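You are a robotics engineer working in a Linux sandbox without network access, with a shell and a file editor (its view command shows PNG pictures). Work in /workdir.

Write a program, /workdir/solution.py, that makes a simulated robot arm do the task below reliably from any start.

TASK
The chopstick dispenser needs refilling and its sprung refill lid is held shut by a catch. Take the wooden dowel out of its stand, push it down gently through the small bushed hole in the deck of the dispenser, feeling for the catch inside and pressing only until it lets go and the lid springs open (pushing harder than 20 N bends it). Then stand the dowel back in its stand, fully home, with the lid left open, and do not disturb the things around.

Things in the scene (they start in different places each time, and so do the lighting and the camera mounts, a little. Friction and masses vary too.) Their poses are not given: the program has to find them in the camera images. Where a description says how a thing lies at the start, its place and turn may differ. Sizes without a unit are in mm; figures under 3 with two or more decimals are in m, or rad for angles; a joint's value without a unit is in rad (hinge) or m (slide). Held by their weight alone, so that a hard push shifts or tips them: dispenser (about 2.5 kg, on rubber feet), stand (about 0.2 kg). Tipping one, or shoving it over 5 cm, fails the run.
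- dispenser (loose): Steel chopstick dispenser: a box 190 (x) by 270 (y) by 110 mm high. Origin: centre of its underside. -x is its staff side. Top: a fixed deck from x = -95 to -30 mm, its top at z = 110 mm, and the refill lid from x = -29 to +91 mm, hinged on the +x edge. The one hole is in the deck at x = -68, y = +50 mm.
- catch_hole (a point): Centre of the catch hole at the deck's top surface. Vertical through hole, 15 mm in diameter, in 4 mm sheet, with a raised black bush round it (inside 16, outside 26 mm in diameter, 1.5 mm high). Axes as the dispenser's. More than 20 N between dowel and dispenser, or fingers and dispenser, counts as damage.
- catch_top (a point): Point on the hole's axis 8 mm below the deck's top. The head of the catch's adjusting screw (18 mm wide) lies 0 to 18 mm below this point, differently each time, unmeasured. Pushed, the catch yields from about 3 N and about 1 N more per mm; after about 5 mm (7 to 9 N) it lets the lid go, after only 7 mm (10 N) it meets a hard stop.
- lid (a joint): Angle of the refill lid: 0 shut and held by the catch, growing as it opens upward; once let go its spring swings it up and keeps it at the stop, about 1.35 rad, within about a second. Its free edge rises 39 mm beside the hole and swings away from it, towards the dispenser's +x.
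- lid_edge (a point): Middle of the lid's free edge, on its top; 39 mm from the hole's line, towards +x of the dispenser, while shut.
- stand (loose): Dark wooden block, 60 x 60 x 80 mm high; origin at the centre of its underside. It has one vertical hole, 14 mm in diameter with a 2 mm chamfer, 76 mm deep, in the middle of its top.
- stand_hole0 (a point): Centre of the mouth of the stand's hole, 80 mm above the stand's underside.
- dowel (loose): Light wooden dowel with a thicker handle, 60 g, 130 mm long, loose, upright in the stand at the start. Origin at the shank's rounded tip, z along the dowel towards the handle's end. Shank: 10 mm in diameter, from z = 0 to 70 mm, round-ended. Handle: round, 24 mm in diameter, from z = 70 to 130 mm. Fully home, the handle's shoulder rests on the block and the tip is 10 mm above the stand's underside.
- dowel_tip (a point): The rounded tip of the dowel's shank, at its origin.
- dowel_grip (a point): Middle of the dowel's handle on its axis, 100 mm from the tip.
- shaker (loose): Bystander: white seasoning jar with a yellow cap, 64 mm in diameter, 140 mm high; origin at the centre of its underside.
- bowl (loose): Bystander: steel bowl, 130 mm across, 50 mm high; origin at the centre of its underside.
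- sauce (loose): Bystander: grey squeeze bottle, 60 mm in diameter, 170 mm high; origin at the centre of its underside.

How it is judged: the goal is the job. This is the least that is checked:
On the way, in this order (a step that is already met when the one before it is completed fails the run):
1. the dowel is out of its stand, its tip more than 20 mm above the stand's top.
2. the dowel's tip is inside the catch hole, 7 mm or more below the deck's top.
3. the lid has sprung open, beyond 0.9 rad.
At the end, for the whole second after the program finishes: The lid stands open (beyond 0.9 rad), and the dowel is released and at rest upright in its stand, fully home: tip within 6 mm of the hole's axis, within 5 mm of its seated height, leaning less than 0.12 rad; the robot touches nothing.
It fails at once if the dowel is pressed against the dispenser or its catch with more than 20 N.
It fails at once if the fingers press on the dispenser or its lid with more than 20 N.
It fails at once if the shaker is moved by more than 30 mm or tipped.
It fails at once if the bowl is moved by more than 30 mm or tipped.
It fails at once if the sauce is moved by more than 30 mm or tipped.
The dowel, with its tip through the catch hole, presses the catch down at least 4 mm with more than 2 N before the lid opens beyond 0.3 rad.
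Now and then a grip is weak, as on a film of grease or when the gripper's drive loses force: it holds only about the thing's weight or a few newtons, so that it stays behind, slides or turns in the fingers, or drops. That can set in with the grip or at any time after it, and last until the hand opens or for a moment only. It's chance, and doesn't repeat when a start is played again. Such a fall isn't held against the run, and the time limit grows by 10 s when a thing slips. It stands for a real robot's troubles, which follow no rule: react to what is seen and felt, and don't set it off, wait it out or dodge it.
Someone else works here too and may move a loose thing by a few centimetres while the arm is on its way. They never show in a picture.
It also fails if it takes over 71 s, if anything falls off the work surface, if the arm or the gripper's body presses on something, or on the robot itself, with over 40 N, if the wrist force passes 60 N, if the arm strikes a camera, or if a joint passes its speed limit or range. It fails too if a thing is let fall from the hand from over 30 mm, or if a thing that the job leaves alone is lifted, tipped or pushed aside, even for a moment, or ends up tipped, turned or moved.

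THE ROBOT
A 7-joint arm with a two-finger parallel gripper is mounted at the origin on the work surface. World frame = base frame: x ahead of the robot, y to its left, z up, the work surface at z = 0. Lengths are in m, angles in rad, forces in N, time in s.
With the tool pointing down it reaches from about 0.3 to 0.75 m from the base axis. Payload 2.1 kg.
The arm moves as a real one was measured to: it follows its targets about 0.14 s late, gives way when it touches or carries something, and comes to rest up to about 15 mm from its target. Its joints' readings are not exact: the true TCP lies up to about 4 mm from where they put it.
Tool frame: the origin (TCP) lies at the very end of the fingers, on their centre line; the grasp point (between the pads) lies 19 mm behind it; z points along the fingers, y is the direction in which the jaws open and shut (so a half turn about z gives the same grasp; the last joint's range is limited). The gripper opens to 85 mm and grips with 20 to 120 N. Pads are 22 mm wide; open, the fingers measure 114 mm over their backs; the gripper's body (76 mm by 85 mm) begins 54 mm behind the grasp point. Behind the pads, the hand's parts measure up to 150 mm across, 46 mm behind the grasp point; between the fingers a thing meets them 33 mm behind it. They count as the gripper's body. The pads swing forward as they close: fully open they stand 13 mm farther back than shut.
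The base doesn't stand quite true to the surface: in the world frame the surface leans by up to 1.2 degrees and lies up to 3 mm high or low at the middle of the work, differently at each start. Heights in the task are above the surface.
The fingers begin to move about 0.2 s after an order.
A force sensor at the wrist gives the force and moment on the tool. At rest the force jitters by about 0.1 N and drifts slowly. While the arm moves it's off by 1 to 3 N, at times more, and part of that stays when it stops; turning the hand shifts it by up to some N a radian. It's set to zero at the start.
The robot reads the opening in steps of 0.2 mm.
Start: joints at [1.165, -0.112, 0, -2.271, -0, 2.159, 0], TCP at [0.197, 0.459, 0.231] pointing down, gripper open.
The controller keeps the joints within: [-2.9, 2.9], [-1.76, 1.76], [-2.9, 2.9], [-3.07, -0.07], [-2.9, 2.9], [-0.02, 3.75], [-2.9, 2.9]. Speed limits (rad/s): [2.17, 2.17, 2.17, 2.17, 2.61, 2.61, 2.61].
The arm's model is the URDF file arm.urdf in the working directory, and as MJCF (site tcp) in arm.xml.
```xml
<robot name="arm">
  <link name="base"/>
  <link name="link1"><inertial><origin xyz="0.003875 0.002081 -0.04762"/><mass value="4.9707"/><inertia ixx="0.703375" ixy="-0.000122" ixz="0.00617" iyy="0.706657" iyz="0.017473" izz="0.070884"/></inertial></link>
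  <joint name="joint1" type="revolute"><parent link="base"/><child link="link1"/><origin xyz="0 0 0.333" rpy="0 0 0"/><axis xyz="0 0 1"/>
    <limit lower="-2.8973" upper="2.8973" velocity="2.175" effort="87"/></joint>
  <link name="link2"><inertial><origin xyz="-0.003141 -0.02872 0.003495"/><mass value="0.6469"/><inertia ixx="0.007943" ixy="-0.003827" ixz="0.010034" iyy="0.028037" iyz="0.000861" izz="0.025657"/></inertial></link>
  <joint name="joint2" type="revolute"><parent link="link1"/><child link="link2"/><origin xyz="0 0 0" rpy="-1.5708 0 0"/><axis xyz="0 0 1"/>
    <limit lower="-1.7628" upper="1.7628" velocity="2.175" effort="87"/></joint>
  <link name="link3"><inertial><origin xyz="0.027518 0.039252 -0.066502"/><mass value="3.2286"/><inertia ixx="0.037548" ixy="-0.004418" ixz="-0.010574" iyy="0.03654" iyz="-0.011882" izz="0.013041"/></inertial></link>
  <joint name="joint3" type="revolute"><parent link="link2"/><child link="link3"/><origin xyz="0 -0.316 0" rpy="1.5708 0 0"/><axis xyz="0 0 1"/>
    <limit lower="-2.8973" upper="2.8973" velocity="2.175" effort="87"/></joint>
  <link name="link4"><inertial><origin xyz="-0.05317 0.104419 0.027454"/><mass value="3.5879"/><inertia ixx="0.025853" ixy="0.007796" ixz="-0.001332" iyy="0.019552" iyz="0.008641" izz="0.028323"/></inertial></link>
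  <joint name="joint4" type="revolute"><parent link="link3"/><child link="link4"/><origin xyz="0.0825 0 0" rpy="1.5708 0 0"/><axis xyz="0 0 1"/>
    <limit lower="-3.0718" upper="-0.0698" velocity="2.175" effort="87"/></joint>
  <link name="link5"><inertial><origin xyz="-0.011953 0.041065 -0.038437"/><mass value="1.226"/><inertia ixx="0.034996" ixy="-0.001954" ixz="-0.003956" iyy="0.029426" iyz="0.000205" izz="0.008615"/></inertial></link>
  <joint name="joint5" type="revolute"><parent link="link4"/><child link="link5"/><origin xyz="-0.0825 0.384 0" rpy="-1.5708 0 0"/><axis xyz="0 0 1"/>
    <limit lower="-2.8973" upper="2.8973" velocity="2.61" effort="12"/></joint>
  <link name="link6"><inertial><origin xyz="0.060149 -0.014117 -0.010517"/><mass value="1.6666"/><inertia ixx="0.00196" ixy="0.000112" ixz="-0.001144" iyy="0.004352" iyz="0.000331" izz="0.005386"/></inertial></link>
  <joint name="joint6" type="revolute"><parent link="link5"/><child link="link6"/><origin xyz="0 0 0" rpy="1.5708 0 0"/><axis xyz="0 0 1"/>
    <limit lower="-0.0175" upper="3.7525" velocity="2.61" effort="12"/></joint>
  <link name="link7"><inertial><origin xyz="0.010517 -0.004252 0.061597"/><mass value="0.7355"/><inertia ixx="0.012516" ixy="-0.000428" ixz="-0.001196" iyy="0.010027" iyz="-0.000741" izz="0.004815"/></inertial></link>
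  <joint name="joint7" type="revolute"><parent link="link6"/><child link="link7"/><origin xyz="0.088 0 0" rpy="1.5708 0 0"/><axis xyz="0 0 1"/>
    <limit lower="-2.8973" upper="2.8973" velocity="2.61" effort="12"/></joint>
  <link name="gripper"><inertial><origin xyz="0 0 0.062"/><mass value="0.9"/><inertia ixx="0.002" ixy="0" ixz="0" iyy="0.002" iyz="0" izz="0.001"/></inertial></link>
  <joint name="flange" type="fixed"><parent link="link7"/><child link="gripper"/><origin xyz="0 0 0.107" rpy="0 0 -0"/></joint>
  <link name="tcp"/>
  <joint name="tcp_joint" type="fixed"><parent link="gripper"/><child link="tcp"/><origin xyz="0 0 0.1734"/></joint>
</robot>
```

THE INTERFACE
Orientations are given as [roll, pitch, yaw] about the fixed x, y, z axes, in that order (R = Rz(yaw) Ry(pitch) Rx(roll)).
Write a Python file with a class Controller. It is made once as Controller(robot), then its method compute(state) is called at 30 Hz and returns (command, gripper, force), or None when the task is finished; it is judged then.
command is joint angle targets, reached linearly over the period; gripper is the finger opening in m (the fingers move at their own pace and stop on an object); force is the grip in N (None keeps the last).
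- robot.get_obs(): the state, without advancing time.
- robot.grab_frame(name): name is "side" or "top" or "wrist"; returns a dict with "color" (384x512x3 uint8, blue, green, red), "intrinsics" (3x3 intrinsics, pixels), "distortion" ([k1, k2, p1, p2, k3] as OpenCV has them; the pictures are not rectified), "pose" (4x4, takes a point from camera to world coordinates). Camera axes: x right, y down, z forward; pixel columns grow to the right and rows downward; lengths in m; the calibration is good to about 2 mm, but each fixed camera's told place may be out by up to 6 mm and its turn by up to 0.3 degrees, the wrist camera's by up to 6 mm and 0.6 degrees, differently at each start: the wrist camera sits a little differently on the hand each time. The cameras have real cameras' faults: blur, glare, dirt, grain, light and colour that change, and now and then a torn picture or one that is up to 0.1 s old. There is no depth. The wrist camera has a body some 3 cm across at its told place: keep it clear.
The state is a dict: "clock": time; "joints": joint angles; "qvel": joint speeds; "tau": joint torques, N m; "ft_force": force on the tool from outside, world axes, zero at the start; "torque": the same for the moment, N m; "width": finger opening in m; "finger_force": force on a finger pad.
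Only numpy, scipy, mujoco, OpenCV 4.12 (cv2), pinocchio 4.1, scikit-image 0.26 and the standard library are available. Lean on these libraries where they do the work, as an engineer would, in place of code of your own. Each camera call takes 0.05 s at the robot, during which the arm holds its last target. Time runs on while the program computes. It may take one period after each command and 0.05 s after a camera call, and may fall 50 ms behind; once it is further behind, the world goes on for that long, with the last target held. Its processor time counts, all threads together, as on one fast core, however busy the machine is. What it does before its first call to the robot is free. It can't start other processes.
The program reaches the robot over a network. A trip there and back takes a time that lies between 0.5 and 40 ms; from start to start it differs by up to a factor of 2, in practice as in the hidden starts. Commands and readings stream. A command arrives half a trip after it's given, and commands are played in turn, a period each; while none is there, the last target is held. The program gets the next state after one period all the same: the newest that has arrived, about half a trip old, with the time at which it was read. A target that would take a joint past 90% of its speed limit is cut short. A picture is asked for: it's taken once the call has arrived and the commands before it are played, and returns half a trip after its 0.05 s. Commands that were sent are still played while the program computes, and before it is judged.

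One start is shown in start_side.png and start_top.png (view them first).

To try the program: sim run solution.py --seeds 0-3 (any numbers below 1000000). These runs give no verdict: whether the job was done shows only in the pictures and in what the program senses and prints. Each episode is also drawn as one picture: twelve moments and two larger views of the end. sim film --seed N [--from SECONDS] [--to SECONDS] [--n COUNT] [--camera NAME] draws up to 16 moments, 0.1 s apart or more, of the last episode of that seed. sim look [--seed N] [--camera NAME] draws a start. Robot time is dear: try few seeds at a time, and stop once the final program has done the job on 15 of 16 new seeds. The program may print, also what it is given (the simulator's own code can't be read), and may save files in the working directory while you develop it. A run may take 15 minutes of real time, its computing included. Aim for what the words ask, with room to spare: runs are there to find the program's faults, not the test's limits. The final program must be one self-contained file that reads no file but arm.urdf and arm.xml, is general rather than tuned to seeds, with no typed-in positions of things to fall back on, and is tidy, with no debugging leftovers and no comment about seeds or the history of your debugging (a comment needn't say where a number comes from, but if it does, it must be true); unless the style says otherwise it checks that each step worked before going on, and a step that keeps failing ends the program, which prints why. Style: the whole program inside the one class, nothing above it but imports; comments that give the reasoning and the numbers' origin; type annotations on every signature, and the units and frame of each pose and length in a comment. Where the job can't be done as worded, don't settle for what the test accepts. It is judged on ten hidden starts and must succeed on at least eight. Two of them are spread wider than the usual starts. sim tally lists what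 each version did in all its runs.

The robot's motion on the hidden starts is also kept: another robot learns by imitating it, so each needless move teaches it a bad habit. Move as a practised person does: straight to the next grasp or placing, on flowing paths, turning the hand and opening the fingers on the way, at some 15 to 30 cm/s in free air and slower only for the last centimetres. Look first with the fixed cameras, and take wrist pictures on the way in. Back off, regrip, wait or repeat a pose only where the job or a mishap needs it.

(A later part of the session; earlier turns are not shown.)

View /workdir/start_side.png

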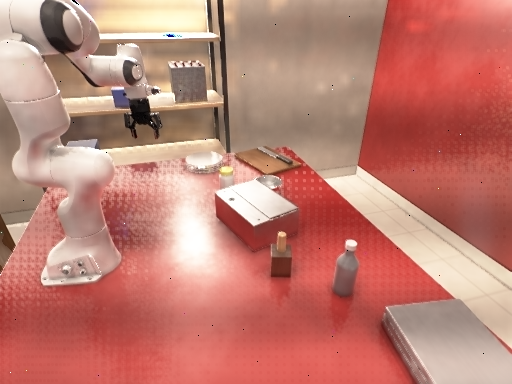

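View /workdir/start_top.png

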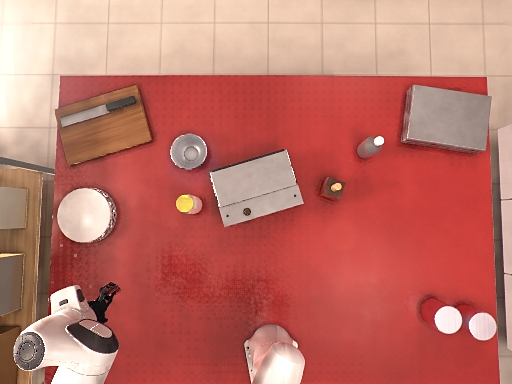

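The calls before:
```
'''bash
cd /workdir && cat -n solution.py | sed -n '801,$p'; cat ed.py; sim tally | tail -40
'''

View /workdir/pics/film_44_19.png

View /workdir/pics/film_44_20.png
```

```text
   801	        view = cv2.resize(view, None, fx=0.5, fy=0.5, interpolation=cv2.INTER_AREA)
   802	        x, y = np.mgrid[-31:32, -31:32] * 2 * self.CELL
   803	        best = (-np.inf, 0, 0, 0.0)
   804	        for yaw in np.arange(-1.52, 1.53, 0.08):  # any turn that has the staff side towards the robot
   805	            u, v = np.cos(yaw) * x + np.sin(yaw) * y, np.cos(yaw) * y - np.sin(yaw) * x
   806	            rim = np.maximum(abs(u) - 0.095, abs(v) - 0.135)
   807	            bush = np.hypot(u + 0.068, v - 0.050)
   808	            zones = ((1.0, abs(rim + 0.007) < 0.007), (-1.0, abs(rim - 0.007) < 0.007),
   809	                     (-0.5, bush < 0.013), (0.5, abs(bush - 0.020) < 0.005))
   810	            score = cv2.filter2D(view, -1, sum(weight * zone / zone.sum() for weight, zone in zones))
   811	            i, j = np.unravel_index(score.argmax(), score.shape)
   812	            best = max(best, (score[i, j], i, j, yaw))
   813	        score, i, j, yaw = best
   814	        top = np.array([self.XS[2 * i] + self.CELL / 2, self.YS[2 * j] + self.CELL / 2, 0.11, yaw])
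   815	        return np.r_[self._placed(top, [-0.068, 0.050, 0.0]), yaw], score
   816	
   817	    def _spot_stands(self, frame: dict) -> list[tuple[np.ndarray, float]]:
   818	        """The two best matches to a light handle on a dark block: stand pose (m, rad, world) and score."""
   819	        # Glare lays a white veil on things, which shows in the darkest channel nearby and is mostly
   820	        # taken off. Logarithms make the cues independent of exposure; the steel lid serves as white.
   821	        veil = cv2.blur(cv2.erode(frame["smooth"].min(2), np.ones((41, 41))), (21, 21))
   822	        image = np.log(np.clip(frame["smooth"] - 0.8 * veil[..., None], 0, None) + 15)
   823	        lid = self._placed(self.hole, np.mgrid[0.06:0.12:7j, -0.1:0.0:7j, 0:1].reshape(3, -1).T)
   824	        image -= np.median(self._sample(frame, image, lid), 0)
   825	        end, block = (self._plan_view(frame, image, z) for z in (0.14, 0.08))
   826	
   827	        def ring(view: np.ndarray, radius: float, rank: int) -> np.ndarray:  # of 12 samples at radius (m)
   828	            shifts = np.round(self._arc(radius / self.CELL, 0, 2 * np.pi, 12)[:, 0, :2]).astype(int)
   829	            return np.partition([np.roll(view, shift, (0, 1)) for shift in shifts], rank, 0)[rank]
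   830	
   831	        redness = block[..., 2] - block[..., 1]
   832	        spot = end[..., 1] - ring(end[..., 1], 0.025, 10)
   833	        cues = [spot,  # a small light spot,
   834	                end[..., 2] - ring(block[..., 2], 0.022, 7),  # on something dark,
   835	                ring(redness, 0.056, 5) - ring(redness, 0.022, 7),  # with red table around it,
   836	                # and both of wood colour, which the bottle and its cap are not.
   837	                end[..., 2] - end[..., 0] + ring(block[..., 2] - block[..., 0], 0.022, 3) - 0.2 * spot]
   838	        score = cv2.GaussianBlur(np.prod(np.clip(cues, 0, 0.7), 0) ** 0.25, (0, 0), 1)
   839	        score[abs(np.hypot(self.XS[:, None], self.YS) - 0.54) > 0.26] = 0  # out of reach
   840	        found = []
   841	        for _ in range(2):
   842	            i, j = np.unravel_index(score.argmax(), score.shape)
   843	            found.append((np.array([self.XS[i], self.YS[j], 0.08, 0.0]), score[i, j]))
   844	            score[np.hypot(self.XS[:, None] - self.XS[i], self.YS - self.YS[j]) < 0.06] = 0
   845	        return found
   846	
   847	    def _spot_in_hole(self, frame: dict) -> bool:
   848	        """Whether the dowel has stayed in the catch hole; if so, self.stray is its pose."""
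   849	        if np.linalg.norm(self._tcp()[:2] - self.hole[:2]) > 0.08:
   850	            return False
   851	        leans = np.arange(-0.48, 0.49, 0.06)  # rad: the 10 mm shank jams in the bush at about 0.5
   852	        poses = [self._backed(np.r_[self.hole[:3], roll, pitch, self.hole[3]], 0.083)
   853	                 for roll in leans for pitch in leans if np.hypot(roll, pitch) < 0.5]
   854	        self.stray = self._likeliest_dowel(frame, poses, True)
   855	        return self._see_stray(frame) is not None
   856	
   857	    def _spot_lying(self, frames: list[dict]) -> bool:
   858	        """Whether the dowel lies on the table or on the dispenser; if so, self.stray is its pose."""
   859	        # Points (m along the axis, m across it) on the handle's halves, beside and behind it,
   860	        # then on the shank and beside it.
   861	        zones = [np.array(np.meshgrid(along, across)).reshape(2, -1) for along, across in (
   862	            ([-0.022, -0.008], [-0.004, 0.004]), ([0.008, 0.022], [-0.004, 0.004]),
   863	            ([-0.02, 0.0, 0.02], [0.021]), ([-0.02, 0.0, 0.02], [-0.021]), ([0.041], [-0.005, 0.005]),
   864	            *(([-0.045, -0.06, -0.075, -0.09], [across]) for across in (0.0, 0.013, -0.013)))]
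   865	        headings = np.arange(72) * np.pi / 36
   866	        cos, sin = np.cos(headings)[:, None], np.sin(headings)[:, None]
   867	        on_dispenser = self._heights(0.0, False) == np.float32(self.hole[2])
   868	        best = 8.0  # grey levels of yellowness; the least that counts as a find
   869	        found = False
   870	        for frame in frames:
   871	            for z, there in ((self.stand[2] - 0.068, ~on_dispenser), (self.hole[2] + 0.012, on_dispenser)):
   872	                wood = self._plan_view(frame, frame["smooth"] @ self.YELLOW.astype(np.float32), z)
   873	                blob = cv2.GaussianBlur(wood, (0, 0), 2.5) - cv2.GaussianBlur(wood, (0, 0), 8)
   874	                i, j = np.unravel_index(np.argsort((blob * there).ravel())[-1500:], blob.shape)
   875	                means = [wood[np.clip(i[:, None, None] + np.round((a * cos - b * sin) / self.CELL).astype(int),
   876	                                      0, len(self.XS) - 1),
   877	                              np.clip(j[:, None, None] + np.round((a * sin + b * cos) / self.CELL).astype(int),
   878	                                      0, len(self.YS) - 1)].mean(-1) for a, b in zones]
   879	                score = np.minimum(np.min(means[:2], 0) - np.max(means[2:5], 0), 2 * (means[5] - np.max(means[6:], 0)))
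   880	                cell, heading = np.unravel_index(score.argmax(), score.shape)
   881	                if score[cell, heading] > best:
   882	                    best, found = score[cell, heading], True
   883	                    self.stray = np.array([self.XS[i[cell]], self.YS[j[cell]], z, 0.0, np.pi / 2, headings[heading]])
   884	        self.state = self.robot.get_obs()
   885	        return found
   886	
   887	    # ------------------------------------------------------------------ measuring with the wrist camera
   888	    # Each _see_ method fits outlines of the task's sizes to one picture. If enough edges are found
   889	    # it updates the thing's pose and returns it (m, rad, world); otherwise it returns None.
   890	
   891	    def _calibrate(self) -> None:
   892	        """Correct the wrist camera's told mount by the open pads, whose place on the hand is known."""
   893	        hand = np.eye(4)
   894	        hand[:3, 3], hand[:3, :3] = self._kinematics(self.state["joints"])
   895	        # The visible edges of a fully open pad (m, hand frame): 22 mm wide, its end 13 mm behind
   896	        # the TCP. On the near side the edge that shows is behind the thin rubber facing.
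   897	        y = -self.state["width"] / 2
   898	        pad = np.concatenate([self._line([-0.011, y - 0.0012, 0.046], [-0.011, y - 0.0012, 0.019], 6),
   899	                              self._line([-0.007, y, 0.013], [0.008, y, 0.013], 5),
   900	                              self._line([0.011, y, 0.017], [0.011, y, 0.032], 4)])
   901	        pads = np.concatenate([pad, pad[:, ::-1] * [1, -1, 1]])
   902	        for _ in range(3):  # if none fits, the told mount stays: 6 mm off, the pads still meet the handle
   903	            frame = self._picture("wrist")
   904	            self.hand_in_camera = np.linalg.inv(frame["pose"]) @ hand
   905	            outline = pads @ self.hand_in_camera[:3, :3].T + self.hand_in_camera[:3, 3]
   906	            parts = [(outline, np.array([0.0, -0.35, 1.0]))]  # the grey pads against the red table
   907	            frame["pose"] = np.eye(4)
   908	            # The fit is the told camera frame's pose in the true one; its spread is half the stated error.
   909	            guess = self._candidates(frame, parts, np.zeros(6))[0]
   910	            told, (share,) = self._fit(frame, parts, guess, [0.003] * 3 + [0.005] * 3, (10, 5, 3))
   911	            if share > 0.6:
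   912	                self.mount_error[:3, :3] = self._attitude(told).T
   913	                self.mount_error[:3, 3] = -told[:3] @ self._attitude(told)
   914	                return
   915	
   916	    def _see_full_stand(self, frame: dict) -> np.ndarray | None:
   917	        far, (near, _), side = self._handle_parts(self._eye(frame, self.stand))
   918	        for stand in self._candidates(frame, [far, (near, self.WOOD), side], self.stand):
   919	            stand, _ = self._fit(frame, self._handle_parts(self._eye(frame, stand)), stand, [0.01, 0.01, 0, 0], (7,))
   920	            stand = self._squared_up(frame, stand)
   921	            parts = [*self._handle_parts(self._eye(frame, stand)), (self._block_top(), self.ANY)]
   922	            stand, shares = self._fit(frame, parts, stand, [0.01, 0.01, 0.005, 0.1], (5, 3))
   923	            # Wood grain has edges too, but only the handle's end is much lighter than the block.
   924	            end, block = self._ring(frame, stand, 0.007, 0.06), self._ring(frame, stand, 0.025, 0.0)
   925	            if shares[0] >= 0.5 and shares.mean() > 0.5 and np.median(end) > 1.15 * np.median(block):
   926	                self.stand = stand
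   927	                return stand
   928	        return None
   929	
   930	    def _see_empty_stand(self, frame: dict) -> np.ndarray | None:
   931	        # The height is known from the grasp: pushing the stand about does not change it.
   932	        hole = (self._arc(0.008, 0, 2 * np.pi, 12), np.full(3, -0.5))  # dark to the middle of the chamfer
   933	        rough = [hole, (self._block_top(), -self.RED)]
   934	        best, fix = 0.9, None  # the least sum of the two shares that counts
   935	        for stand in self._candidates(frame, rough, self.stand):
   936	            stand, _ = self._fit(frame, rough, stand, [0.01, 0.01, 0, 0], (4,))
   937	            stand, shares = self._fit(frame, [hole, (self._block_top(), self.ANY)], self._squared_up(frame, stand),
   938	                                      [0.01, 0.01, 0, 0.1], (5, 3))
   939	            # The tip may hide most of the hole, but what shows of it is darker than the wood.
   940	            inside, block = self._ring(frame, stand, 0.005, 0.0), self._ring(frame, stand, 0.016, 0.0)
   941	            if shares.sum() > best and shares.min() > 0.3 and np.percentile(inside, 25) < 0.85 * np.median(block):
   942	                best, fix = shares.sum(), stand
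   943	                self.stand = stand
   944	            if best > 1.4:
   945	                break
   946	        return fix
   947	
   948	    def _ring(self, frame: dict, stand: np.ndarray, radius: float, z: float) -> np.ndarray:
   949	        """Green values on a circle (radius and z in m, stand frame) about a stand pose (m, rad, world)."""
   950	        points = self._placed(stand, self._arc(radius, 0, 2 * np.pi, 16, z)[:, 0])
   951	        return self._sample(frame, frame["smooth"], points)[:, 1]
   952	
   953	    def _squared_up(self, frame: dict, stand: np.ndarray) -> np.ndarray:
   954	        """The stand pose (m, rad, world) with the yaw at which the block's edges show best."""
   955	        parts = [(self._block_top(), self.ANY), (self._block_top(), -self.RED)]
   956	        poses = [np.r_[stand[:3], yaw] for yaw in np.arange(18) * np.pi / 36]
   957	        return poses[np.argmax([self._contrast(frame, parts, pose, 3) for pose in poses])]
   958	
   959	    def _see_hole(self, frame: dict) -> np.ndarray | None:
   960	        # The bush gives the place; the deck's outer edges (m, hole frame), 270 mm apart, give the
   961	        # height far better than the bush's size could.
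   962	        bush = (self._arc(0.013, 0, 2 * np.pi, 20, 0.001), -self.GREEN)
   963	        deck = np.concatenate([self._line([0.033, 0.085, 0], [-0.022, 0.085, 0], 5),
   964	                               self._line([-0.027, 0.08, 0], [-0.027, -0.18, 0], 12),
   965	                               self._line([-0.022, -0.185, 0], [0.033, -0.185, 0], 5)])
   966	        for hole in self._candidates(frame, [bush], self.hole):
   967	            hole, _ = self._fit(frame, [bush], hole, [0.01, 0.01, 0, 0], (5,))
   968	            hole, shares = self._fit(frame, [bush, (deck, self.GREEN)], hole, [0.005, 0.005, 0.008, 0.08], (16, 6, 3))
   969	            if shares[0] > 0.5 and shares[1] > 0.4:
   970	                self.hole = hole
   971	                return hole
   972	        return None
   973	
   974	    def _see_stray(self, frame: dict) -> np.ndarray | None:
   975	        lying = self.stray[4] > 1.0
   976	        spread = [0.01, 0.01, 0.002, 0, 0, 0.15] if lying else [0.006, 0.006, 0.006, 0.06, 0.06, 0]
   977	        for stray in self._candidates(frame, self._dowel_parts(self._eye(frame, self.stray), True)[:2], self.stray):
   978	            for reaches in ((9,), (6, 3)):
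   979	                stray, shares = self._fit(frame, self._dowel_parts(self._eye(frame, stray), True), stray, spread, reaches)
   980	            if shares.mean() > 0.55:
   981	                self.stray = stray
   982	                return stray
   983	        return None
   984	
   985	    def _see_held(self, frame: dict) -> None:
   986	        """Update the dowel's pose in the hand, in case it has slid or turned between the pads."""
   987	        frame = dict(frame, pose=np.linalg.inv(frame["hand"]) @ frame["pose"])  # hand frame from here on
   988	        # One camera can hardly tell a slide from a shift across the pads, so the latter is tied
   989	        # to where the grasp put the dowel.
   990	        guess = np.r_[self.grasped[:2], self.held[2], 0.0, self.held[4], 0.0]
   991	        straight = abs(guess[4]) < 0.3
   992	        spread = [0.0004 if straight else 0.003, 0.001, 0.005, 0.01, 0.02, 0]
   993	        held, shares = self._fit(frame, self._dowel_parts(self._eye(frame, guess), False), guess, spread, (12, 6, 3))
   994	        if shares.mean() < 0.45:  # it has gone further than a fit reaches: try turns about the pads, and slides
   995	            pivot = self.grasped[:3]
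   996	            poses = [self._backed(np.r_[pivot, 0.0, guess[4] + turn, 0.0], slide)
   997	                     for turn in np.arange(-0.56, 0.57, 0.08) for slide in np.arange(-0.04, 0.03, 0.008)]
   998	            guess = self._likeliest_dowel(frame, poses, False)
   999	            held, shares = self._fit(frame, self._dowel_parts(self._eye(frame, guess), False), guess,
  1000	                                     [0.002, 0.001, 0.005, 0.01, 0.05, 0], (9, 5, 3))
  1001	            if shares.mean() < 0.6:
  1002	                return
  1003	            self.grasped = np.r_[held[0], self.grasped[1:]]
  1004	        self.held = held
  1005	
  1006	    def _likeliest_dowel(self, frame: dict, poses: list[np.ndarray], flanks: bool) -> np.ndarray:
  1007	        """Of some dowel poses (m, rad, in the frame of the camera's pose), the one with the clearest outline."""
  1008	        scores = [self._contrast(frame, self._dowel_parts(self._eye(frame, pose), flanks)[:2], pose, 5) for pose in poses]
  1009	        self.state = self.robot.get_obs()
  1010	        return poses[np.argmax(scores)]
  1011	
  1012	    def _see_lid_open(self, frame: dict) -> bool:
  1013	        """Whether chopsticks show where the lid was: a strip beside the hand is yellower than the deck."""
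  1014	        def yellowness(x: float) -> float:  # of a 20 mm strip from x on (m, hole frame)
  1015	            strip = np.mgrid[x:x + 0.02:8j, -0.16:-0.07:20j, 0:1].reshape(3, -1).T
  1016	            blue, green, _ = self._sample(frame, frame["smooth"], self._placed(self.hole, strip)).mean(0)
  1017	            return (green - blue) / (green + 10)
  1018	
  1019	        return yellowness(0.055) - yellowness(0.0) > 0.05  # measured: shut under 0.01, open over 0.1
  1020	
  1021	    # ------------------------------------------------------------------ pictures and outline fitting
  1022	
  1023	    def _picture(self, name: str) -> dict:
  1024	        """A frame, with a denoised copy and, for the wrist, the corrected pose and the hand's (world)."""
  1025	        frame = dict(self.robot.grab_frame(name))
  1026	        frame["smooth"] = cv2.GaussianBlur(frame["color"].astype(np.float32), (0, 0), 0.8)
  1027	        if name == "wrist":
  1028	            frame["hand"] = frame["pose"] @ self.hand_in_camera
  1029	            frame["pose"] = frame["pose"] @ self.mount_error
  1030	        self.state = self.robot.get_obs()
  1031	        self.last_picture = self.state["clock"]
  1032	        return frame
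  1033	
  1034	    def _picture_due(self) -> bool:
  1035	        """Each picture holds the arm's target for two periods; 0.18 s between them keeps it flowing."""
  1036	        return self.state["clock"] - self.last_picture > 0.18
  1037	
  1038	    @staticmethod
  1039	    def _project(frame: dict, points: np.ndarray) -> np.ndarray:
  1040	        """Pixels of points (m, in the frame of the camera's pose)."""
  1041	        local = (points.reshape(-1, 3) - frame["pose"][:3, 3]) @ frame["pose"][:3, :3]
  1042	        pixels, _ = cv2.projectPoints(local, np.zeros(3), np.zeros(3), frame["intrinsics"], frame["distortion"])
  1043	        return pixels.reshape(*points.shape[:-1], 2)
  1044	
  1045	    def _sample(self, frame: dict, image: np.ndarray, points: np.ndarray) -> np.ndarray:
  1046	        """The image's colours at points (m, world)."""
  1047	        pixels = self._project(frame, points[None]).astype(np.float32)
  1048	        return cv2.remap(image, pixels, None, cv2.INTER_LINEAR, borderMode=cv2.BORDER_REPLICATE)[0]
  1049	
  1050	    def _plan_view(self, frame: dict, image: np.ndarray, z: float) -> np.ndarray:
  1051	        """The image laid out over XS, YS on the level plane at height z (m, world)."""
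  1052	        origin = np.array([self.XS[0], self.YS[0], z]) - frame["pose"][:3, 3]
  1053	        cell_to_ray = frame["pose"][:3, :3].T @ np.c_[[0, self.CELL, 0], [self.CELL, 0, 0], origin]
  1054	        maps = cv2.initUndistortRectifyMap(frame["intrinsics"], frame["distortion"], np.linalg.inv(cell_to_ray),
  1055	                                           np.eye(3), (len(self.YS), len(self.XS)), cv2.CV_32FC1)
  1056	        return cv2.remap(image, *maps, cv2.INTER_LINEAR)
  1057	
  1058	    @staticmethod
  1059	    def _joined(parts: list[Part]) -> Part:
  1060	        """All edges of some parts, and each edge's colour mix."""
  1061	        return (np.concatenate([edges for edges, _ in parts]),
  1062	                np.concatenate([np.tile(mix, (len(edges), 1)) for edges, mix in parts]))
  1063	
  1064	    @staticmethod
  1065	    def _normals(ends: np.ndarray) -> np.ndarray:
  1066	        """Unit vectors to the left of edges given by their ends (px)."""
  1067	        along = ends[:, 1] - ends[:, 0]
  1068	        return along[:, ::-1] * [1, -1] / (np.linalg.norm(along, axis=1, keepdims=True) + 1e-9)
  1069	
  1070	    def _contrast(self, frame: dict, parts: list[Part], pose: np.ndarray, reach: int) -> float:
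  1071	        """How clearly the parts show at pose, to within reach (px); the root favours many edges over a few strong ones."""
  1072	        edges, mix = self._joined(parts)
  1073	        _, rise = self._find_edges(frame, self._project(frame, self._placed(pose, edges)), mix, reach)
  1074	        return np.sqrt(np.clip(rise, 0, None)).mean()
  1075	
  1076	    def _fit(self, frame: dict, parts: list[Part], guess: np.ndarray, spread: ArrayLike,
  1077	             reaches: tuple[int, ...]) -> tuple[np.ndarray, np.ndarray]:
  1078	        """Fit a pose (m, rad, in the frame of the camera's pose) so that the parts lie on the picture's edges.
  1079	
  1080	        spread is the guess's standard deviation, 0 for what is fixed. Each round looks for every
  1081	        edge within its reach (px). Returns the pose and, for each part, the share of its edges
  1082	        that were found in place.
  1083	        """
  1084	        edges, mix = self._joined(parts)
  1085	        scale = np.diag(spread)[np.flatnonzero(spread)]
  1086	        change = np.zeros(len(scale))  # in standard deviations
  1087	
  1088	        def pixels(change: np.ndarray) -> np.ndarray:
  1089	            return self._project(frame, self._placed(guess + change @ scale, edges))
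  1090	
  1091	        def misses(change: np.ndarray) -> np.ndarray:
  1092	            return ((pixels(change).mean(1) - found) * normals).sum(1)
  1093	
  1094	        def residuals(change: np.ndarray) -> np.ndarray:
  1095	            miss = misses(change)  # good to about 0.7 px; the cost of hidden or false edges levels off
  1096	            return np.r_[weight * miss / np.sqrt(0.5 + 0.25 * (miss / max(0.7, reach / 4)) ** 2), change]
  1097	
  1098	        for reach in reaches:
  1099	            ends = pixels(change)
  1100	            middles, normals = ends.mean(1), self._normals(ends)
  1101	            offset, rise = self._find_edges(frame, ends, mix, reach)
  1102	            found = middles + normals * offset[:, None]
  1103	            in_view = np.all((middles > 4) & (middles < np.array(frame["color"].shape[1::-1]) - 4), 1)
  1104	            weight = in_view * np.clip(rise / max(0.5 * np.percentile(rise, 70), 8.0), 0, 1)
  1105	            change = least_squares(residuals, change, method="lm", max_nfev=5 * len(change) + 5, xtol=1e-3, ftol=1e-3).x
  1106	        in_place = (abs(misses(change)) < 1.3) & (weight > 0.4)
  1107	        shares = np.split(in_place, np.cumsum([len(outline) for outline, _ in parts])[:-1])
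  1108	        return guess + change @ scale, np.array([share.mean() for share in shares])
  1109	
  1110	    def _candidates(self, frame: dict, parts: list[Part], pose: np.ndarray) -> list[np.ndarray]:
  1111	        """Shifts in x and y of pose (m, rad, in the frame of the camera's pose) at which the parts show.
  1112	
  1113	        First comes the best within 12 mm, then the best two others within 70 mm, in case someone
  1114	        has moved the thing. Every edge votes for the shifts that put it on a slope of its own sign.
  1115	        """
  1116	        edges, mix = self._joined(parts)
  1117	        edges = self._placed(pose, edges)
  1118	        ends = self._project(frame, edges)
  1119	        n = 60  # half-size pixels searched each way
  1120	        half = cv2.GaussianBlur(frame["smooth"][::2, ::2], (0, 0), 1.0)
  1121	        slopes = np.pad(np.dstack([cv2.Sobel(half, -1, 1, 0), cv2.Sobel(half, -1, 0, 1)]), ((2 * n,), (2 * n,), (0,)))
  1122	        votes = np.zeros((2 * n + 1, 2 * n + 1), np.float32)
  1123	        for (u, v), normal, colour in zip(np.round(ends.mean(1) / 2).astype(int) + n, self._normals(ends), mix):
  1124	            if 0 <= u < half.shape[1] + 2 * n and 0 <= v < half.shape[0] + 2 * n:
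  1125	                rise = slopes[v:v + 2 * n + 1, u:u + 2 * n + 1] @ np.outer(normal, colour).ravel().astype(np.float32)
  1126	                votes += rise / (60 + abs(rise))  # saturating, so that glare cannot outvote the shape
  1127	        probes = self._project(frame, edges.mean((0, 1)) + np.array([[0, 0, 0], [0.001, 0, 0], [0, 0.001, 0]]))
  1128	        pixel_shifts = 2.0 * np.mgrid[-n:n + 1, -n:n + 1][::-1].reshape(2, -1).T
  1129	        shifts = pixel_shifts @ np.linalg.pinv((probes[1:] - probes[0]) / 0.001)  # m
  1130	        votes, found = votes.ravel(), []
  1131	        for radius in (0.012, 0.07, 0.07):
  1132	            shift = shifts[np.where(np.hypot(*shifts.T) < radius, votes, -np.inf).argmax()]
  1133	            found.append(np.r_[pose[:2] + shift, pose[2:]])
  1134	            votes[np.hypot(*(shifts - shift).T) < 0.006] = -np.inf
  1135	        return found
  1136	
  1137	    def _find_edges(self, frame: dict, ends: np.ndarray, mix: np.ndarray, reach: int) -> tuple[np.ndarray, np.ndarray]:
  1138	        """For each edge, how far to its left (px, within reach) its colour rises most, and by how much."""
  1139	        steps = np.arange(-reach - 1, reach + 1.01, 0.5)
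  1140	        feet = np.array([[5, 1], [3, 3], [1, 5]]) / 6 @ ends  # three profiles an edge, against grain
  1141	        grid = feet[:, :, None] + steps[:, None] * self._normals(ends)[:, None, None]
  1142	        colours = cv2.remap(frame["smooth"], grid.reshape(-1, len(steps), 2).astype(np.float32), None,
  1143	                            cv2.INTER_LINEAR, borderMode=cv2.BORDER_REPLICATE)
  1144	        profile = colours.reshape(len(ends), 3, -1, 3).mean(1)
  1145	        change, steps = profile[:, 4:] - profile[:, :-4], steps[2:-2]
  1146	        rise = np.where(mix.any(1)[:, None], np.einsum("nkc,nc->nk", change, mix), np.linalg.norm(change, axis=2) / 2)
  1147	        peak = (rise * np.exp(-0.5 * (steps / reach) ** 2)).argmax(1)  # nearer edges are likelier
  1148	        height = rise[np.arange(len(ends)), peak]
  1149	        crest = (np.clip(rise - 0.6 * height[:, None], 0, None) + 1e-6) * (abs(steps - steps[peak, None]) <= 2)
  1150	        return crest @ steps / crest.sum(1), height
class Ed:
    def __enter__(s): s.s=open('solution.py').read(); return s
    def __exit__(s,t,*a):
        if t is None:
            open('solution.py','w').write(s.s); open('dev.py','w').write(s.s+open('wrap.txt').read())
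    def rep(s,a,b):
        assert s.s.count(a)==1,(s.s.count(a),a); s.s=s.s.replace(a,b)
    def span(s,a,b,new):
        i=s.s.index(a); j=s.s.index(b,i) if b else len(s.s); s.s=s.s[:i]+new+s.s[j:]
versions 1-4: 20 runs
version 5, dev2.py: 3 runs, on seeds 2-4; peak wrist force 8 N, highest fall 0 mm, largest shift of a thing to be left alone 0 mm
version 6, dev.py: 8 runs, on seeds 5-12; peak wrist force 7 N, highest fall 1 mm, largest shift of a thing to be left alone 0 mm
version 7, dev.py: 3 runs, on seeds 1,13,123; peak wrist force 8 N, highest fall 0 mm, largest shift of a thing to be left alone 0 mm
version 8, dev2.py: 1 runs, on seeds 14; peak wrist force 2 N, highest fall 0 mm, largest shift of a thing to be left alone 0 mm
version 9, dev2.py: 1 runs, on seeds 15; peak wrist force 7 N, highest fall 0 mm, largest shift of a thing to be left alone 0 mm
version 10, dev2.py: 1 runs, on seeds 16; peak wrist force 17 N, highest fall 237 mm, largest shift of a thing to be left alone 0 mm
version 11, dev.py: 2 runs, on seeds 14,123; peak wrist force 7 N, highest fall 0 mm, largest shift of a thing to be left alone 0 mm
version 12, dev2.py: 1 runs, on seeds 17; peak wrist force 7 N, highest fall 0 mm, largest shift of a thing to be left alone 0 mm
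version 13, dev2.py: 1 runs, on seeds 4; peak wrist force 7 N, highest fall 0 mm, largest shift of a thing to be left alone 0 mm
version 14, dev2.py: 1 runs, on seeds 18; peak wrist force 11 N, highest fall 160 mm, largest shift of a thing to be left alone 0 mm
version 15, dev2.py: 2 runs, on seeds 19-20; peak wrist force 7 N, highest fall 108 mm, largest shift of a thing to be left alone 0 mm
version 16, dev.py: 2 runs, on seeds 21-22; peak wrist force 7 N, highest fall 0 mm, largest shift of a thing to be left alone 0 mm
The program as it stands hasn't run.
```

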